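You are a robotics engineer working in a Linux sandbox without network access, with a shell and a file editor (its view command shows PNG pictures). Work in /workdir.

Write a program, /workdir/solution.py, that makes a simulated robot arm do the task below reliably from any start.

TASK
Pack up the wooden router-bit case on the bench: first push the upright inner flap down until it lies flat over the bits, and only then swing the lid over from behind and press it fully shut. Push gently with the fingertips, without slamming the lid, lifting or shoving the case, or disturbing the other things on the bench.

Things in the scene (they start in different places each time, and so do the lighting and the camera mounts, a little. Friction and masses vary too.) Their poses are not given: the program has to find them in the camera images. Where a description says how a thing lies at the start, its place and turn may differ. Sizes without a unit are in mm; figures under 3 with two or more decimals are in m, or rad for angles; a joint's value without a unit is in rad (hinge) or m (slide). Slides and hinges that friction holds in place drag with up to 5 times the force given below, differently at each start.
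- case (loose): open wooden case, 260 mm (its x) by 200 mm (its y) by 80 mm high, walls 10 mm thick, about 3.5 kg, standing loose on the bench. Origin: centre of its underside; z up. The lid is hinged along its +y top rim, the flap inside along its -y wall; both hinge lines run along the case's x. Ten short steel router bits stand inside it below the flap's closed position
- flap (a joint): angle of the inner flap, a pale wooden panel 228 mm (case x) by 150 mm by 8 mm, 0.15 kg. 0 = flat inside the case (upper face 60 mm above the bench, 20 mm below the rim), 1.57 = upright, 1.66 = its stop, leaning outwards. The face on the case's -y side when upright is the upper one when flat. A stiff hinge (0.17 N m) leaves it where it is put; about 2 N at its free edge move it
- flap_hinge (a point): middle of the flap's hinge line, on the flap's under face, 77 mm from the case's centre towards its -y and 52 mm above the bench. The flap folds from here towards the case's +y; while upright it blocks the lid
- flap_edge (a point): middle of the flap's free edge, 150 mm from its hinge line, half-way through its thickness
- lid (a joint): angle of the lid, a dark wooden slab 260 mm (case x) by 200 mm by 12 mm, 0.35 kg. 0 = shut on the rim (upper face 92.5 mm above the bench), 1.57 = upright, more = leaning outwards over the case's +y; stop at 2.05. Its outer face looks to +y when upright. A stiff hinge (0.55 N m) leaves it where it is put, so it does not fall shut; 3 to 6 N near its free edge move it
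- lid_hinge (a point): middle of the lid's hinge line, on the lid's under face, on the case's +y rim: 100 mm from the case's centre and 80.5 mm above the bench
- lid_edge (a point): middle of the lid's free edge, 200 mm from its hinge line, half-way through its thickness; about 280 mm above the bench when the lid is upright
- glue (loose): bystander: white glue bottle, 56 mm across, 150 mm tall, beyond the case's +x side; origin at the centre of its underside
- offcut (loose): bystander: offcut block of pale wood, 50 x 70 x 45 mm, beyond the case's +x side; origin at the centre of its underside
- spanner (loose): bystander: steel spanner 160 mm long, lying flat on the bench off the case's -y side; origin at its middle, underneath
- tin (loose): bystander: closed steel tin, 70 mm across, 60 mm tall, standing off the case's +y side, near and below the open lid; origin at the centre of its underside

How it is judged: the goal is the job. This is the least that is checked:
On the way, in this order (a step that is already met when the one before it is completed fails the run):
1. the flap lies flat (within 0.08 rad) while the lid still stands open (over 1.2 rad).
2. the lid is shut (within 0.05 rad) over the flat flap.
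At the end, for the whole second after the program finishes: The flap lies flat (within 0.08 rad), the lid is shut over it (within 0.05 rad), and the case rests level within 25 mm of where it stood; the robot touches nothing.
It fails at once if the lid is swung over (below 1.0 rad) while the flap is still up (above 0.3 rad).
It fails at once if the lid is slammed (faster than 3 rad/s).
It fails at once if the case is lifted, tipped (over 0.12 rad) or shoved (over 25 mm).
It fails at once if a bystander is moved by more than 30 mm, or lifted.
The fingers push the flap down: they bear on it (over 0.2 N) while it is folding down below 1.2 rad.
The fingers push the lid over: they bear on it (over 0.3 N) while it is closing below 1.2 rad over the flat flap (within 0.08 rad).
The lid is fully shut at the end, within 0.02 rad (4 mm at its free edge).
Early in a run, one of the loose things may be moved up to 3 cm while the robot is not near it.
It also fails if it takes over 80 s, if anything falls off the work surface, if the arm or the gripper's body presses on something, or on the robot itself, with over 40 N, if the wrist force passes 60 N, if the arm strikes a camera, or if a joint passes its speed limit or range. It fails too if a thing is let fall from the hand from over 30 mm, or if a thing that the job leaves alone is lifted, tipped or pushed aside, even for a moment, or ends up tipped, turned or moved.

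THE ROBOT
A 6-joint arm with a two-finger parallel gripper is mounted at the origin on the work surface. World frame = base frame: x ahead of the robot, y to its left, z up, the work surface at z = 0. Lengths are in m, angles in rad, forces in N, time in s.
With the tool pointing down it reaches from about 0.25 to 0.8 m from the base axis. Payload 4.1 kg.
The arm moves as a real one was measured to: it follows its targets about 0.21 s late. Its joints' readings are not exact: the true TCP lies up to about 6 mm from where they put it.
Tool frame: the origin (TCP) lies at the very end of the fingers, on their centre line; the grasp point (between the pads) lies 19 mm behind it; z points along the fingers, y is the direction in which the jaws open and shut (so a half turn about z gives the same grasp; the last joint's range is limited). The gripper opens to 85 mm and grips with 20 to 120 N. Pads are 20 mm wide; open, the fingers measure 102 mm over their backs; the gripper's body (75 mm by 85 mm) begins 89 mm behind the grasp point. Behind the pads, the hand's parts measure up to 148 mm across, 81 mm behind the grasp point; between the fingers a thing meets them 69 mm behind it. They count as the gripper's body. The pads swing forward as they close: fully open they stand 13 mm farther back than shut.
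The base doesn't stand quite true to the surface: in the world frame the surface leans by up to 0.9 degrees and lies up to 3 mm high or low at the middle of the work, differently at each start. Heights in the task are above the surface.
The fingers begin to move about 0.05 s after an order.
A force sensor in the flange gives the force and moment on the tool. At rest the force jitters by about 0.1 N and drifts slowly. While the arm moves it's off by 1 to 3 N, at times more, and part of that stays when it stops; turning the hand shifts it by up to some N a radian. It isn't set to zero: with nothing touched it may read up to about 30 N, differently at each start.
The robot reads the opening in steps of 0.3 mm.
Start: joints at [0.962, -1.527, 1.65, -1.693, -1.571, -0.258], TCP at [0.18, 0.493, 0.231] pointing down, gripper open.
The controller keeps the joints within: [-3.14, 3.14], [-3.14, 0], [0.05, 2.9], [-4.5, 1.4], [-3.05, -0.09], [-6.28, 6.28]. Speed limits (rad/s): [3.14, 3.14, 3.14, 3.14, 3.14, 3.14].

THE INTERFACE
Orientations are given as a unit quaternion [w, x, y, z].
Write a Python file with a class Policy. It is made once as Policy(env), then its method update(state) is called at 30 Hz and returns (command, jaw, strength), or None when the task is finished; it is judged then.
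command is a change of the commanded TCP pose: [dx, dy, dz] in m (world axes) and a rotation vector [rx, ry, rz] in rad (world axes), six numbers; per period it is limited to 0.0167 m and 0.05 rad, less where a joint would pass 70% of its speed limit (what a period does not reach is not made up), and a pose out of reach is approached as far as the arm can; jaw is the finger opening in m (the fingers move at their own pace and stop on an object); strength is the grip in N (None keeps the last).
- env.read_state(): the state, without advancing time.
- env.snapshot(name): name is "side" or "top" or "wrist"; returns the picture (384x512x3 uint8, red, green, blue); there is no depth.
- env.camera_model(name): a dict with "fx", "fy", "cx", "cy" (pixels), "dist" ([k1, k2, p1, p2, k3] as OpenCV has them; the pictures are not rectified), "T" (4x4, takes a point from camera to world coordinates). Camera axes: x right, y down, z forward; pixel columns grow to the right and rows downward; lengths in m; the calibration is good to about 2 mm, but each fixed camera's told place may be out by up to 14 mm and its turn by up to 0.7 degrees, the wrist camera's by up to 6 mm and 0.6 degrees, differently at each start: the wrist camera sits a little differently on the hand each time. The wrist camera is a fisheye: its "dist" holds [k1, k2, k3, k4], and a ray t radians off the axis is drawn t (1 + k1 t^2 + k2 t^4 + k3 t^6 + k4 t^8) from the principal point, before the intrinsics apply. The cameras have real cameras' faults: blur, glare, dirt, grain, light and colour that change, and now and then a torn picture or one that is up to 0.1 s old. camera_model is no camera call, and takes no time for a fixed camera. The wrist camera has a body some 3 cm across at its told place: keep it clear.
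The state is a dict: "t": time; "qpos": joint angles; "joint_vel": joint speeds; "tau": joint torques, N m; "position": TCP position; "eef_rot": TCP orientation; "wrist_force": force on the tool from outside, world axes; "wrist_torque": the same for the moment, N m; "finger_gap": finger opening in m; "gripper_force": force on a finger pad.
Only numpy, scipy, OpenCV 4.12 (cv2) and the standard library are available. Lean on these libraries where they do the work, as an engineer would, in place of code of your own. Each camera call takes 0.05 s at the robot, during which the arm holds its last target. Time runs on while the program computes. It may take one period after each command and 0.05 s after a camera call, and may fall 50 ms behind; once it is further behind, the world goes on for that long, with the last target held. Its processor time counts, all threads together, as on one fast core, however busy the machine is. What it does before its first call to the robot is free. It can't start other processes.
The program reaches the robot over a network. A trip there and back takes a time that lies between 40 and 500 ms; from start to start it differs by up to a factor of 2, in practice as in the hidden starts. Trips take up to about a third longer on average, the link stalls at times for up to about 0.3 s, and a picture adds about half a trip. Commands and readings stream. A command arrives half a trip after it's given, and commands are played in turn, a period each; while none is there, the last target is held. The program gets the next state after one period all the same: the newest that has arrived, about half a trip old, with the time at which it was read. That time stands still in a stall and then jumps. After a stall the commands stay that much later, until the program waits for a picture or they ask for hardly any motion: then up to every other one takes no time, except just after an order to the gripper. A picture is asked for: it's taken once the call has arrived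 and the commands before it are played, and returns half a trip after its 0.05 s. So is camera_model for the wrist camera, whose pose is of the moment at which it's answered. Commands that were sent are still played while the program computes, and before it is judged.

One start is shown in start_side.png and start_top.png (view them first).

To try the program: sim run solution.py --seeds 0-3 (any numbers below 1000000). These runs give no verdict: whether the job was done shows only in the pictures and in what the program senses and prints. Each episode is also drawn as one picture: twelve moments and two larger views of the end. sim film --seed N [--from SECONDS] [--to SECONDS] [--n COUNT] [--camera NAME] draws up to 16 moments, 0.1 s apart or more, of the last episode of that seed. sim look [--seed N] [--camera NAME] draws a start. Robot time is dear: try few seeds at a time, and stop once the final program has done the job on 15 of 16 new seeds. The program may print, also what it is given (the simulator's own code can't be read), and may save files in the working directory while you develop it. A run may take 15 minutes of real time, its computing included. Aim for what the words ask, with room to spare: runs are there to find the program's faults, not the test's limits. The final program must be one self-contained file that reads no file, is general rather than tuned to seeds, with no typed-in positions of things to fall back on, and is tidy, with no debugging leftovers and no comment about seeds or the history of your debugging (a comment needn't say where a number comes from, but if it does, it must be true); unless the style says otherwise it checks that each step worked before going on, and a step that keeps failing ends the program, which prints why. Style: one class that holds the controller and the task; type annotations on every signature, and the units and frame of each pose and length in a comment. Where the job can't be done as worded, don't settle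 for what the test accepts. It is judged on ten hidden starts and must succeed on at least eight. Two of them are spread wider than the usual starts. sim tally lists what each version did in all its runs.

View /workdir/start_side.png

View /workdir/start_top.png

```bash
cd /workdir; ls -la; sim --help; sim run --help; sim look --help; sim film --help; nproc; python3 -V
```

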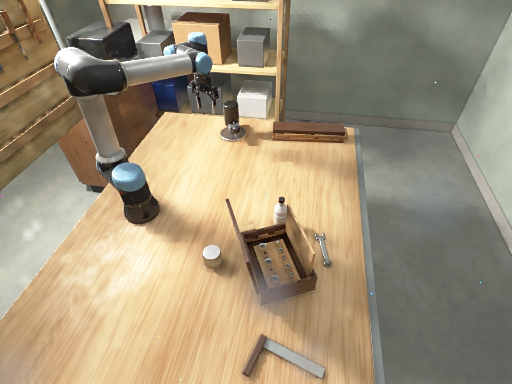

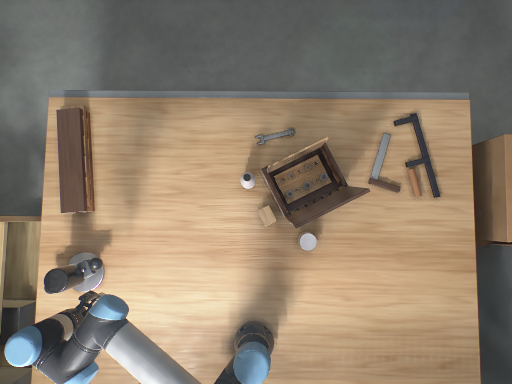

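```text
total 444
drwxr-xr-x  3 agent agent   4096 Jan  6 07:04 .
drwxr-xr-x 23 root  root    4096 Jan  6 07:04 ..
drwxr-xr-x  2 agent agent   4096 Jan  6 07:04 pics
-rw-r--r--  1 agent agent 246200 Jan  1  1970 start_side.png
-rw-r--r--  1 agent agent 191218 Jan  1  1970 start_top.png
usage: sim [-h] {run,look,film,tally} ...

positional arguments:
  {run,look,film,tally}

options:
  -h, --help            show this help message and exit
usage: sim run [-h] [--seeds SEEDS] [--film] program

positional arguments:
  program

options:
  -h, --help     show this help message and exit
  --seeds SEEDS
  --film
usage: sim look [-h] [--seed SEED] [--camera CAMERA]

options:
  -h, --help       show this help message and exit
  --seed SEED
  --camera CAMERA
usage: sim film [-h] [--seed SEED] [--from START] [--to STOP] [--n N]
                [--camera CAMERA]

options:
  -h, --help       show this help message and exit
  --seed SEED
  --from START
  --to STOP
  --n N
  --camera CAMERA
4
Python 3.13.15
```

```bash
cd /workdir; for s in 1 2 3 4 5 6; do sim look --seed $s; done; sim look --seed 1 --camera wrist; ls pics; sim tally
```

```text
picture: /workdir/pics/look_1.png
picture: /workdir/pics/look_2.png
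picture: /workdir/pics/look_3.png
picture: /workdir/pics/look_4.png
picture: /workdir/pics/look_5.png
picture: /workdir/pics/look_6.png
picture: /workdir/pics/look_7.png
look_1.png
look_2.png
look_3.png
look_4.png
look_5.png
look_6.png
look_7.png
no runs yet
```

```bash
cd /workdir; python3 -c "
import cv2,numpy as np
ims=[cv2.imread(f'pics/look_{i}.png') for i in range(1,8)]
print([i.shape for i in ims])
cv2.imwrite('m.png',np.vstack([np.hstack(ims[:3]),np.hstack(ims[3:6])]))
"
```

View /workdir/m.png

View /workdir/pics/look_7.png

```text
[(384, 512, 3), (384, 512, 3), (384, 512, 3), (384, 512, 3), (384, 512, 3), (384, 512, 3), (384, 512, 3)]
```

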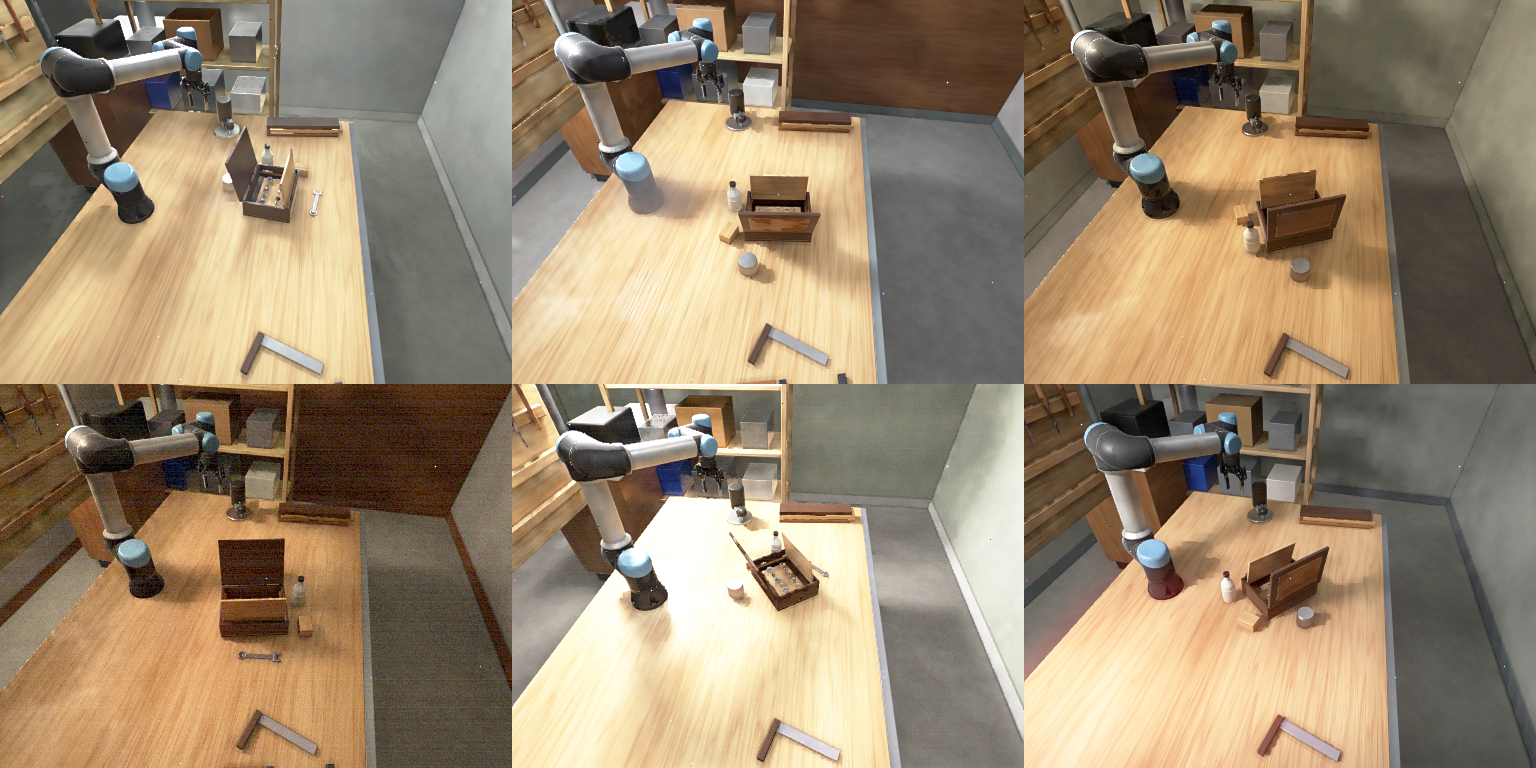

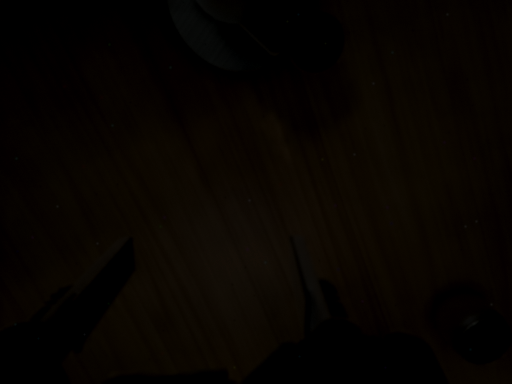

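```bash
cd /workdir; mkdir -p data; cat > grab.py <<'E'
import pickle,time,os,numpy as np
class Policy:
    def __init__(s,env):
        s.env=env
    def update(s,state):
        e=s.env; d={'state':state,'ts':[]}
        for n in ['top','side','top','side','wrist']:
            d.setdefault(n,[]).append(e.snapshot(n)); d['ts'].append(e.read_state()['t'])
        for n in ['top','side','wrist']: d['m'+n]=e.camera_model(n)
        d['state2']=e.read_state()
        f='/workdir/data/g_%d.pkl'%time.time_ns()
        pickle.dump(d,open(f,'wb')); print(f,d['ts'])
        return None
E
time sim run grab.py --seeds 0-11; ls data
```

```text
seed 0: ran (2.59 s)
  peaks (forces smoothed over 0.04 s; joint_speed as a share of its limit): {'wrist_N': 0.02, 'joint_speed': 0.0}
  printed:
    /workdir/data/g_1799219135659025567.pkl [0.175, 0.4083, 0.6417, 0.875, 1.1083]
seed 1: ran (2.65 s)
  peaks (forces smoothed over 0.04 s; joint_speed as a share of its limit): {'wrist_N': 0.02, 'joint_speed': 0.0}
  printed:
    /workdir/data/g_1799219134622874776.pkl [0.175, 0.425, 0.6667, 0.9167, 1.1583]
seed 2: ran (2.48 s)
  peaks (forces smoothed over 0.04 s; joint_speed as a share of its limit): {'wrist_N': 0.02, 'joint_speed': 0.0}
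  printed:
    /workdir/data/g_1799219134419336531.pkl [0.1667, 0.375, 0.5917, 0.8, 1.0167]
seed 3: ran (2.23 s)
  peaks (forces smoothed over 0.04 s; joint_speed as a share of its limit): {'wrist_N': 0.02, 'joint_speed': 0.0}
  printed:
    /workdir/data/g_1799219133988018082.pkl [0.1333, 0.2917, 0.4667, 0.6333, 0.8]
seed 4: ran (2.25 s)
  peaks (forces smoothed over 0.04 s; joint_speed as a share of its limit): {'wrist_N': 0.03, 'joint_speed': 0.0}
  printed:
    /workdir/data/g_1799219138754409901.pkl [0.1333, 0.3083, 0.475, 0.65, 0.825]
seed 5: ran (2.36 s)
  peaks (forces smoothed over 0.04 s; joint_speed as a share of its limit): {'wrist_N': 0.02, 'joint_speed': 0.0}
  printed:
    /workdir/data/g_1799219139158477170.pkl [0.15, 0.3417, 0.5417, 0.7333, 0.925]
seed 6: ran (2.64 s)
  peaks (forces smoothed over 0.04 s; joint_speed as a share of its limit): {'wrist_N': 0.03, 'joint_speed': 0.0}
  printed:
    /workdir/data/g_1799219140147534268.pkl [0.1833, 0.425, 0.6667, 0.9167, 1.1583]
seed 7: ran (2.17 s)
  peaks (forces smoothed over 0.04 s; joint_speed as a share of its limit): {'wrist_N': 0.04, 'joint_speed': 0.0}
  printed:
    /workdir/data/g_1799219141307180797.pkl [0.125, 0.2833, 0.4417, 0.6, 0.7583]
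seed 8: ran (2.5 s)
  peaks (forces smoothed over 0.04 s; joint_speed as a share of its limit): {'wrist_N': 0.03, 'joint_speed': 0.0}
  printed:
    /workdir/data/g_1799219144705158628.pkl [0.1667, 0.3833, 0.6, 0.8167, 1.0333]
seed 9: ran (2.49 s)
  peaks (forces smoothed over 0.04 s; joint_speed as a share of its limit): {'wrist_N': 0.02, 'joint_speed': 0.0}
  printed:
    /workdir/data/g_1799219145082290327.pkl [0.1667, 0.3833, 0.6, 0.8167, 1.0333]
seed 10: ran (2.25 s)
  peaks (forces smoothed over 0.04 s; joint_speed as a share of its limit): {'wrist_N': 0.03, 'joint_speed': 0.0}
  printed:
    /workdir/data/g_1799219145687628170.pkl [0.1333, 0.3083, 0.4833, 0.6583, 0.825]
seed 11: ran (2.64 s)
  peaks (forces smoothed over 0.04 s; joint_speed as a share of its limit): {'wrist_N': 0.03, 'joint_speed': 0.0}
  printed:
    /workdir/data/g_1799219146827973736.pkl [0.1833, 0.425, 0.6667, 0.9167, 1.1583]
12 run
g_1799219133988018082.pkl
g_1799219134419336531.pkl
g_1799219134622874776.pkl
g_1799219135659025567.pkl
g_1799219138754409901.pkl
g_1799219139158477170.pkl
g_1799219140147534268.pkl
g_1799219141307180797.pkl
g_1799219144705158628.pkl
g_1799219145082290327.pkl
g_1799219145687628170.pkl
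g_1799219146827973736.pkl

real	0m17.364s
user	0m0.034s
sys	0m0.004s
```

```bash
cd /workdir/data; i=0; for f in 135659025567 134622874776 134419336531 133988018082 138754409901 139158477170 140147534268 141307180797 144705158628 145082290327 145687628170 146827973736; do mv g_1799219$f.pkl s$i.pkl; i=$((i+1)); done; cd ..; python3 -c "
import cv2,numpy as np,pickle
np.set_printoptions(precision=4,suppress=True)
D=[pickle.load(open(f'data/s{i}.pkl','rb')) for i in range(12)]
for d in D[:2]:
  print(d['state']);print(d['mtop'],d['mside'],d['mwrist'],sep='\n')
for n in ['top','side','wrist']:
  ims=[d[n][0][...,::-1] for d in D]
  cv2.imwrite(f'm_{n}.png',np.vstack([np.hstack(ims[i:i+4]) for i in (0,4,8)]))
"
```

View /workdir/m_top.png

View /workdir/m_side.png

View /workdir/m_wrist.png

```text
{'t': 0.0, 'qpos': array([ 0.9619, -1.5271,  1.6496, -1.6932, -1.5708, -0.2581]), 'joint_vel': array([ 0.0007, -0.0003, -0.0014, -0.0001, -0.0009,  0.    ]), 'tau': array([ -0.0055, -25.2943, -22.8993,  -2.5103,  -0.0082,   0.0093]), 'position': array([0.1804, 0.493 , 0.2312]), 'eef_rot': array([ 0.    ,  0.8196,  0.5729, -0.    ]), 'wrist_force': array([  3.3271,   6.1312, -10.253 ]), 'wrist_torque': array([ 0.1515, -0.1956, -0.0673]), 'gripper_force': 0.0, 'finger_gap': 0.085424}
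{'fx': 340.168, 'fy': 340.168, 'cx': 253.92399999999998, 'cy': 190.672, 'dist': array([0., 0., 0., 0., 0.]), 'T': array([[-0.013 , -0.9977,  0.067 ,  0.4815],
       [-0.9999,  0.0135,  0.0059, -0.0245],
       [-0.0068, -0.067 , -0.9977,  1.3187],
       [ 0.    ,  0.    ,  0.    ,  1.    ]])}
{'fx': 305.52, 'fy': 305.52, 'cx': 260.46, 'cy': 193.34, 'dist': array([0., 0., 0., 0., 0.]), 'T': array([[ 0.9849,  0.1205, -0.1244,  0.6924],
       [ 0.1732, -0.6745,  0.7177, -0.8304],
       [ 0.0026, -0.7284, -0.6852,  0.9548],
       [ 0.    ,  0.    ,  0.    ,  1.    ]])}
{'fx': 338.72, 'fy': 339.5733333333334, 'cx': 255.5, 'cy': 191.5, 'dist': array([ 0.37  ,  1.0895, -2.0858,  0.9109]), 'T': array([[ 0.9394, -0.3304, -0.0913,  0.2262],
       [-0.3428, -0.9047, -0.2529,  0.5622],
       [ 0.0009,  0.2689, -0.9632,  0.4205],
       [ 0.    ,  0.    ,  0.    ,  1.    ]])}
{'t': 0.0, 'qpos': array([ 0.9619, -1.5271,  1.6496, -1.6932, -1.5708, -0.2581]), 'joint_vel': array([-0.0001,  0.0003, -0.0012, -0.0001,  0.0008,  0.0014]), 'tau': array([ -0.3586, -24.734 , -22.9497,  -2.5317,   0.0092,   0.0217]), 'position': array([0.1804, 0.493 , 0.2312]), 'eef_rot': array([ 0.    ,  0.8197,  0.5729, -0.    ]), 'wrist_force': array([ 0.8402, -6.0329, -2.6489]), 'wrist_torque': array([-0.0616,  0.0261, -0.0709]), 'gripper_force': 0.0, 'finger_gap': 0.085424}
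{'fx': 340.168, 'fy': 340.168, 'cx': 253.92399999999998, 'cy': 190.672, 'dist': array([0., 0., 0., 0., 0.]), 'T': array([[-0.02  , -0.9977,  0.0655,  0.4703],
       [-0.9998,  0.0203,  0.0051,  0.0012],
       [-0.0065, -0.0654, -0.9978,  1.3317],
       [ 0.    ,  0.    ,  0.    ,  1.    ]])}
{'fx': 305.52, 'fy': 305.52, 'cx': 260.46, 'cy': 193.34, 'dist': array([0., 0., 0., 0., 0.]), 'T': array([[ 0.9887,  0.0767, -0.1288,  0.704 ],
       [ 0.1454, -0.6987,  0.7005, -0.8081],
       [-0.0362, -0.7113, -0.702 ,  0.973 ],
       [ 0.    ,  0.    ,  0.    ,  1.    ]])}
{'fx': 338.72, 'fy': 339.5733333333334, 'cx': 255.5, 'cy': 191.5, 'dist': array([ 0.37  ,  1.0895, -2.0858,  0.9109]), 'T': array([[ 0.9394, -0.3304, -0.0913,  0.2262],
       [-0.3428, -0.9047, -0.2529,  0.5622],
       [ 0.0009,  0.2689, -0.9632,  0.4205],
       [ 0.    ,  0.    ,  0.    ,  1.    ]])}
```

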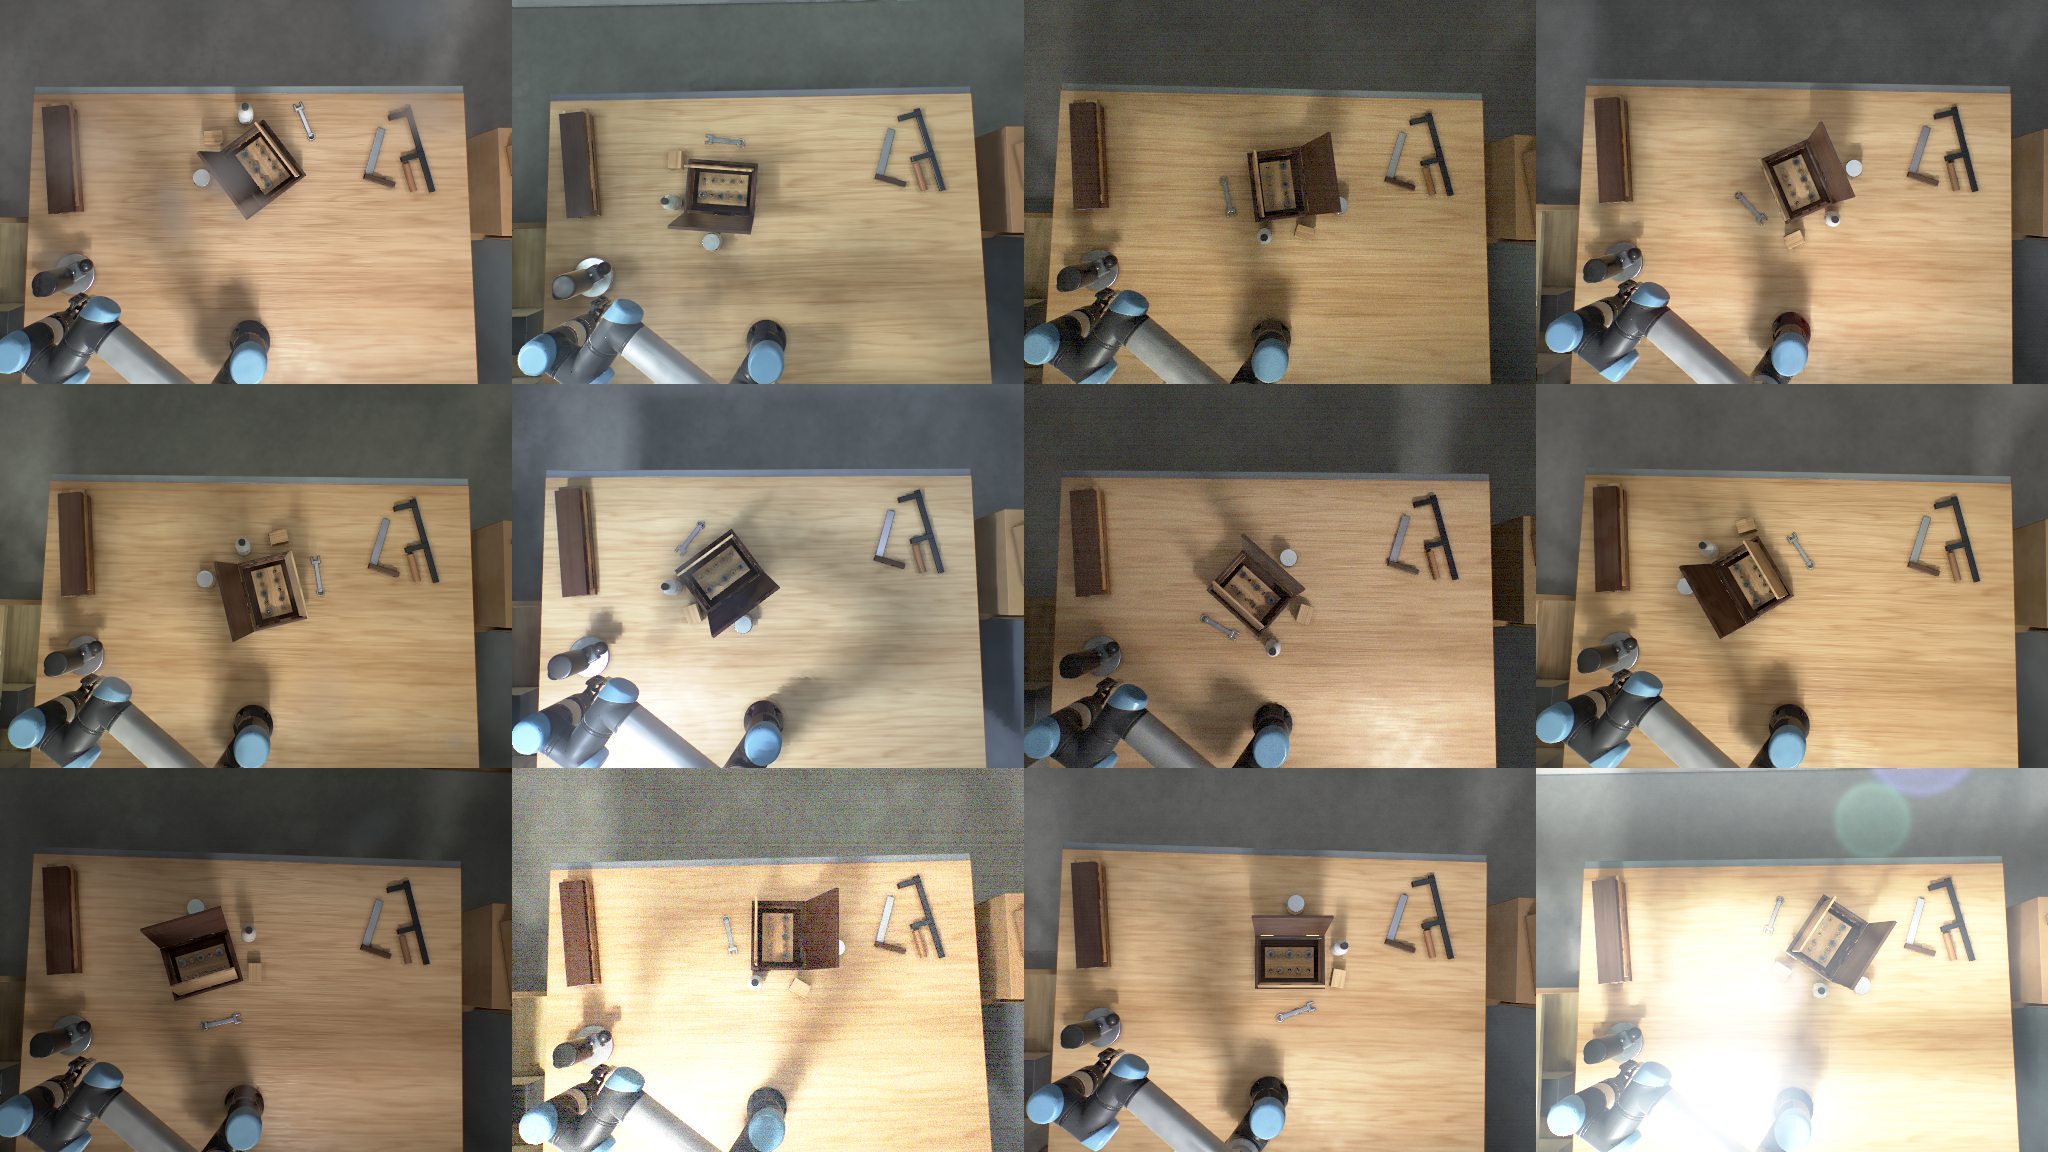

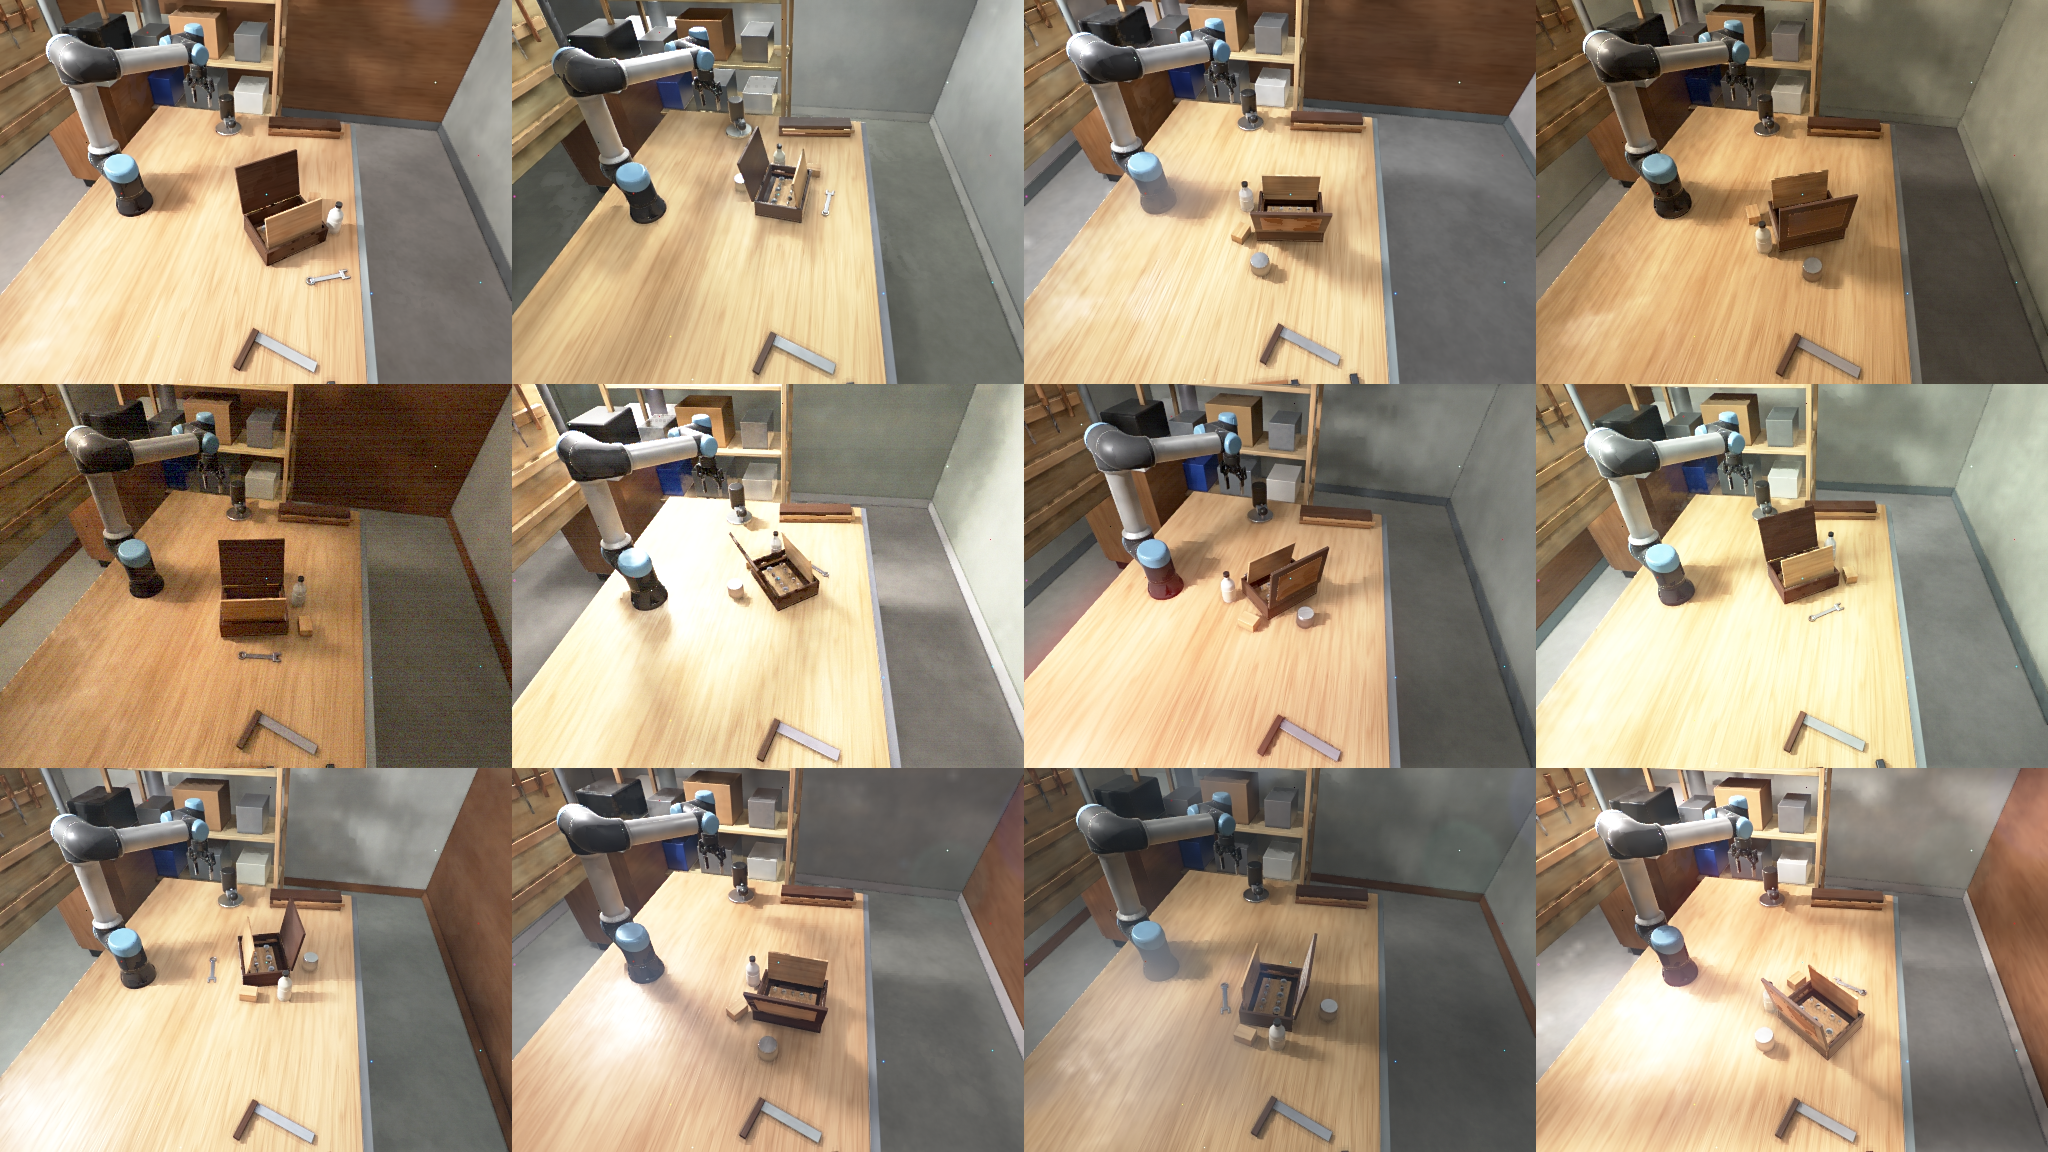

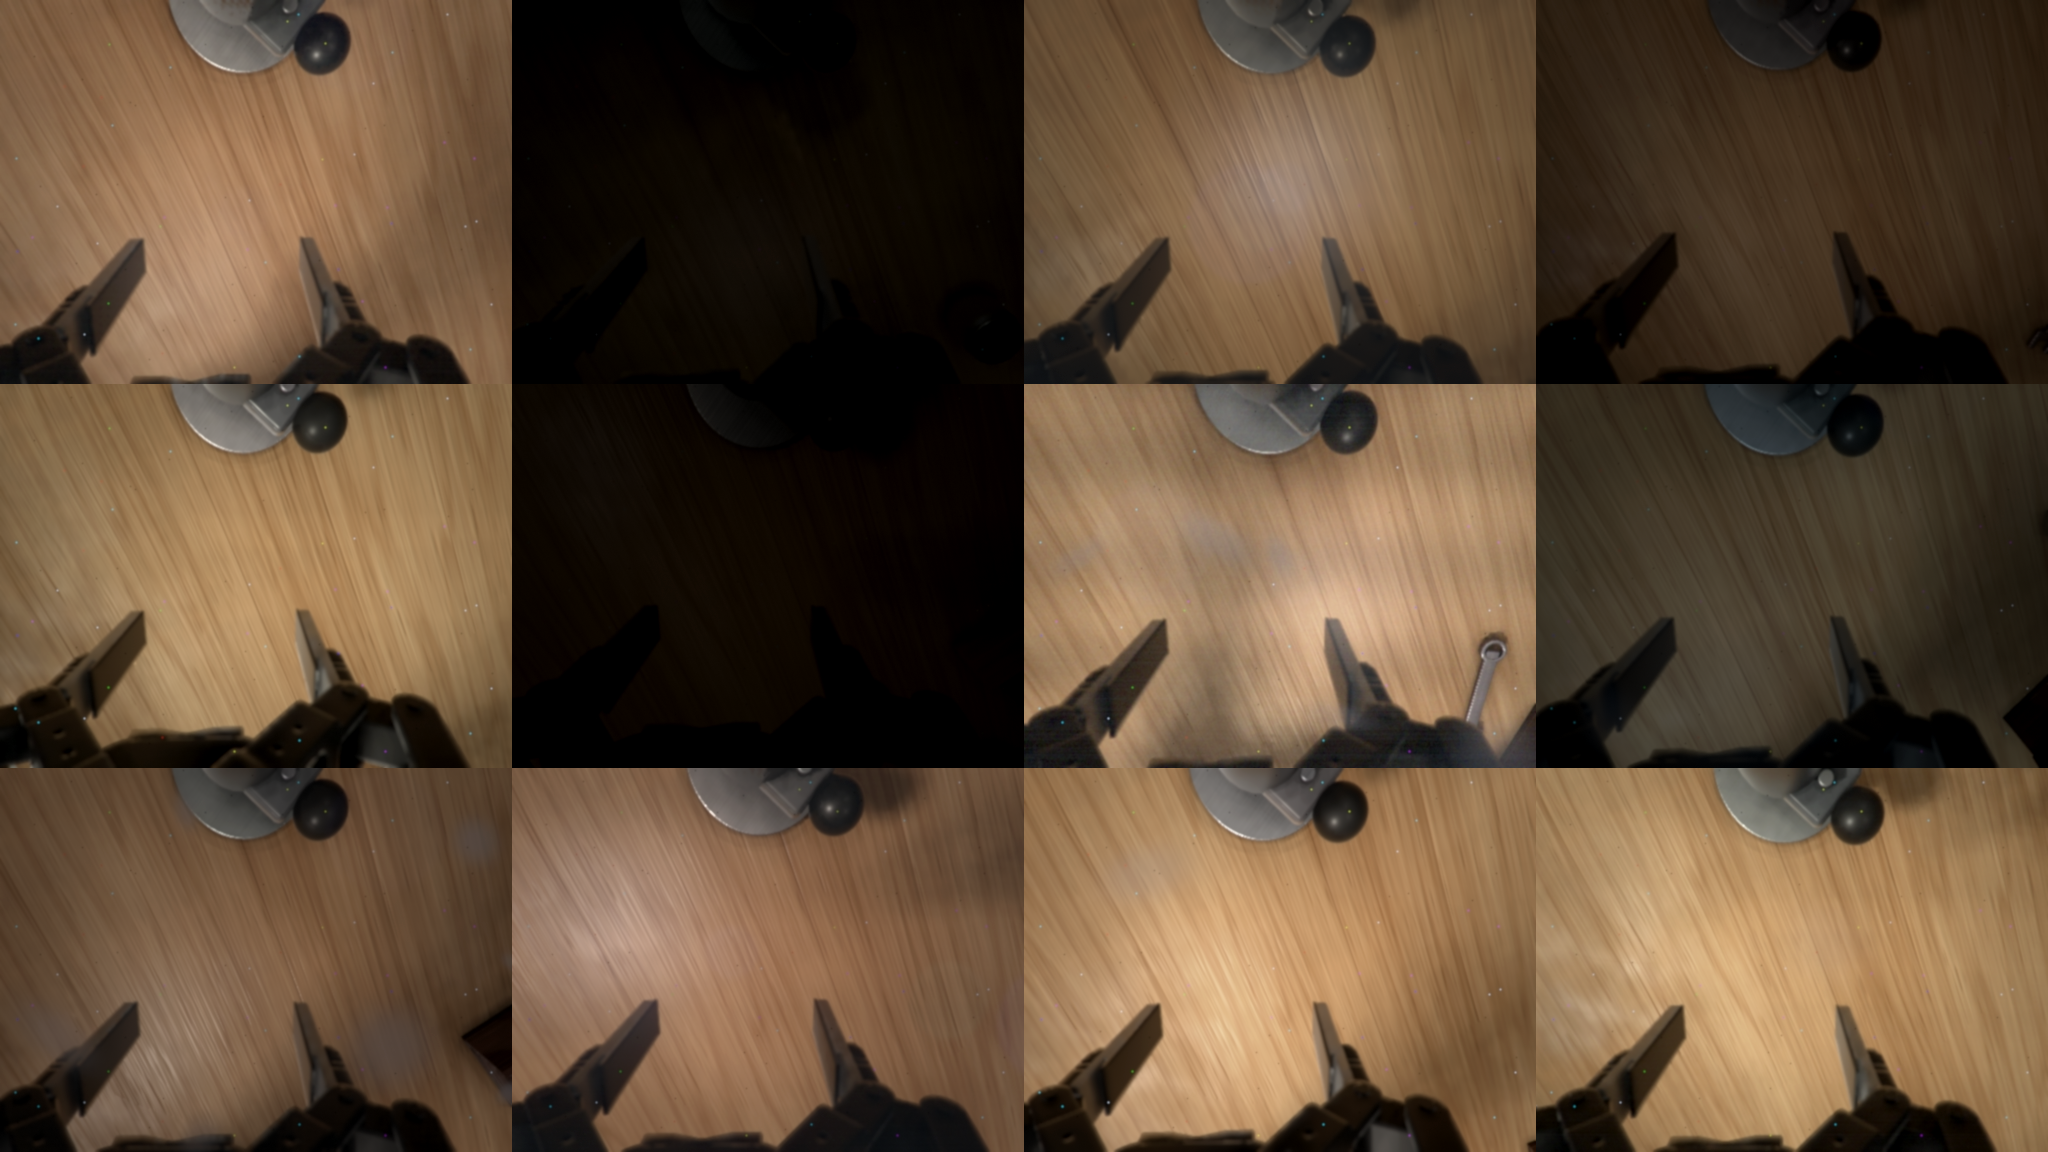

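```bash
cd /workdir; python3 -c "
import cv2,numpy as np,pickle
D=[pickle.load(open(f'data/s{i}.pkl','rb')) for i in range(12)]
C={'top':{0:(255,165),1:(205,195),10:(270,190),6:(230,200)},'side':{0:(285,205),1:(265,175),10:(260,210),6:(260,195)}}
rows=[]
for n in C:
  rows.append(np.hstack([cv2.resize(D[i][n][0][y-70:y+70,x-70:x+70,::-1],(500,500),interpolation=cv2.INTER_CUBIC) for i,(x,y) in C[n].items()]))
cv2.imwrite('m.png',np.vstack(rows))
"
```

View /workdir/m.png

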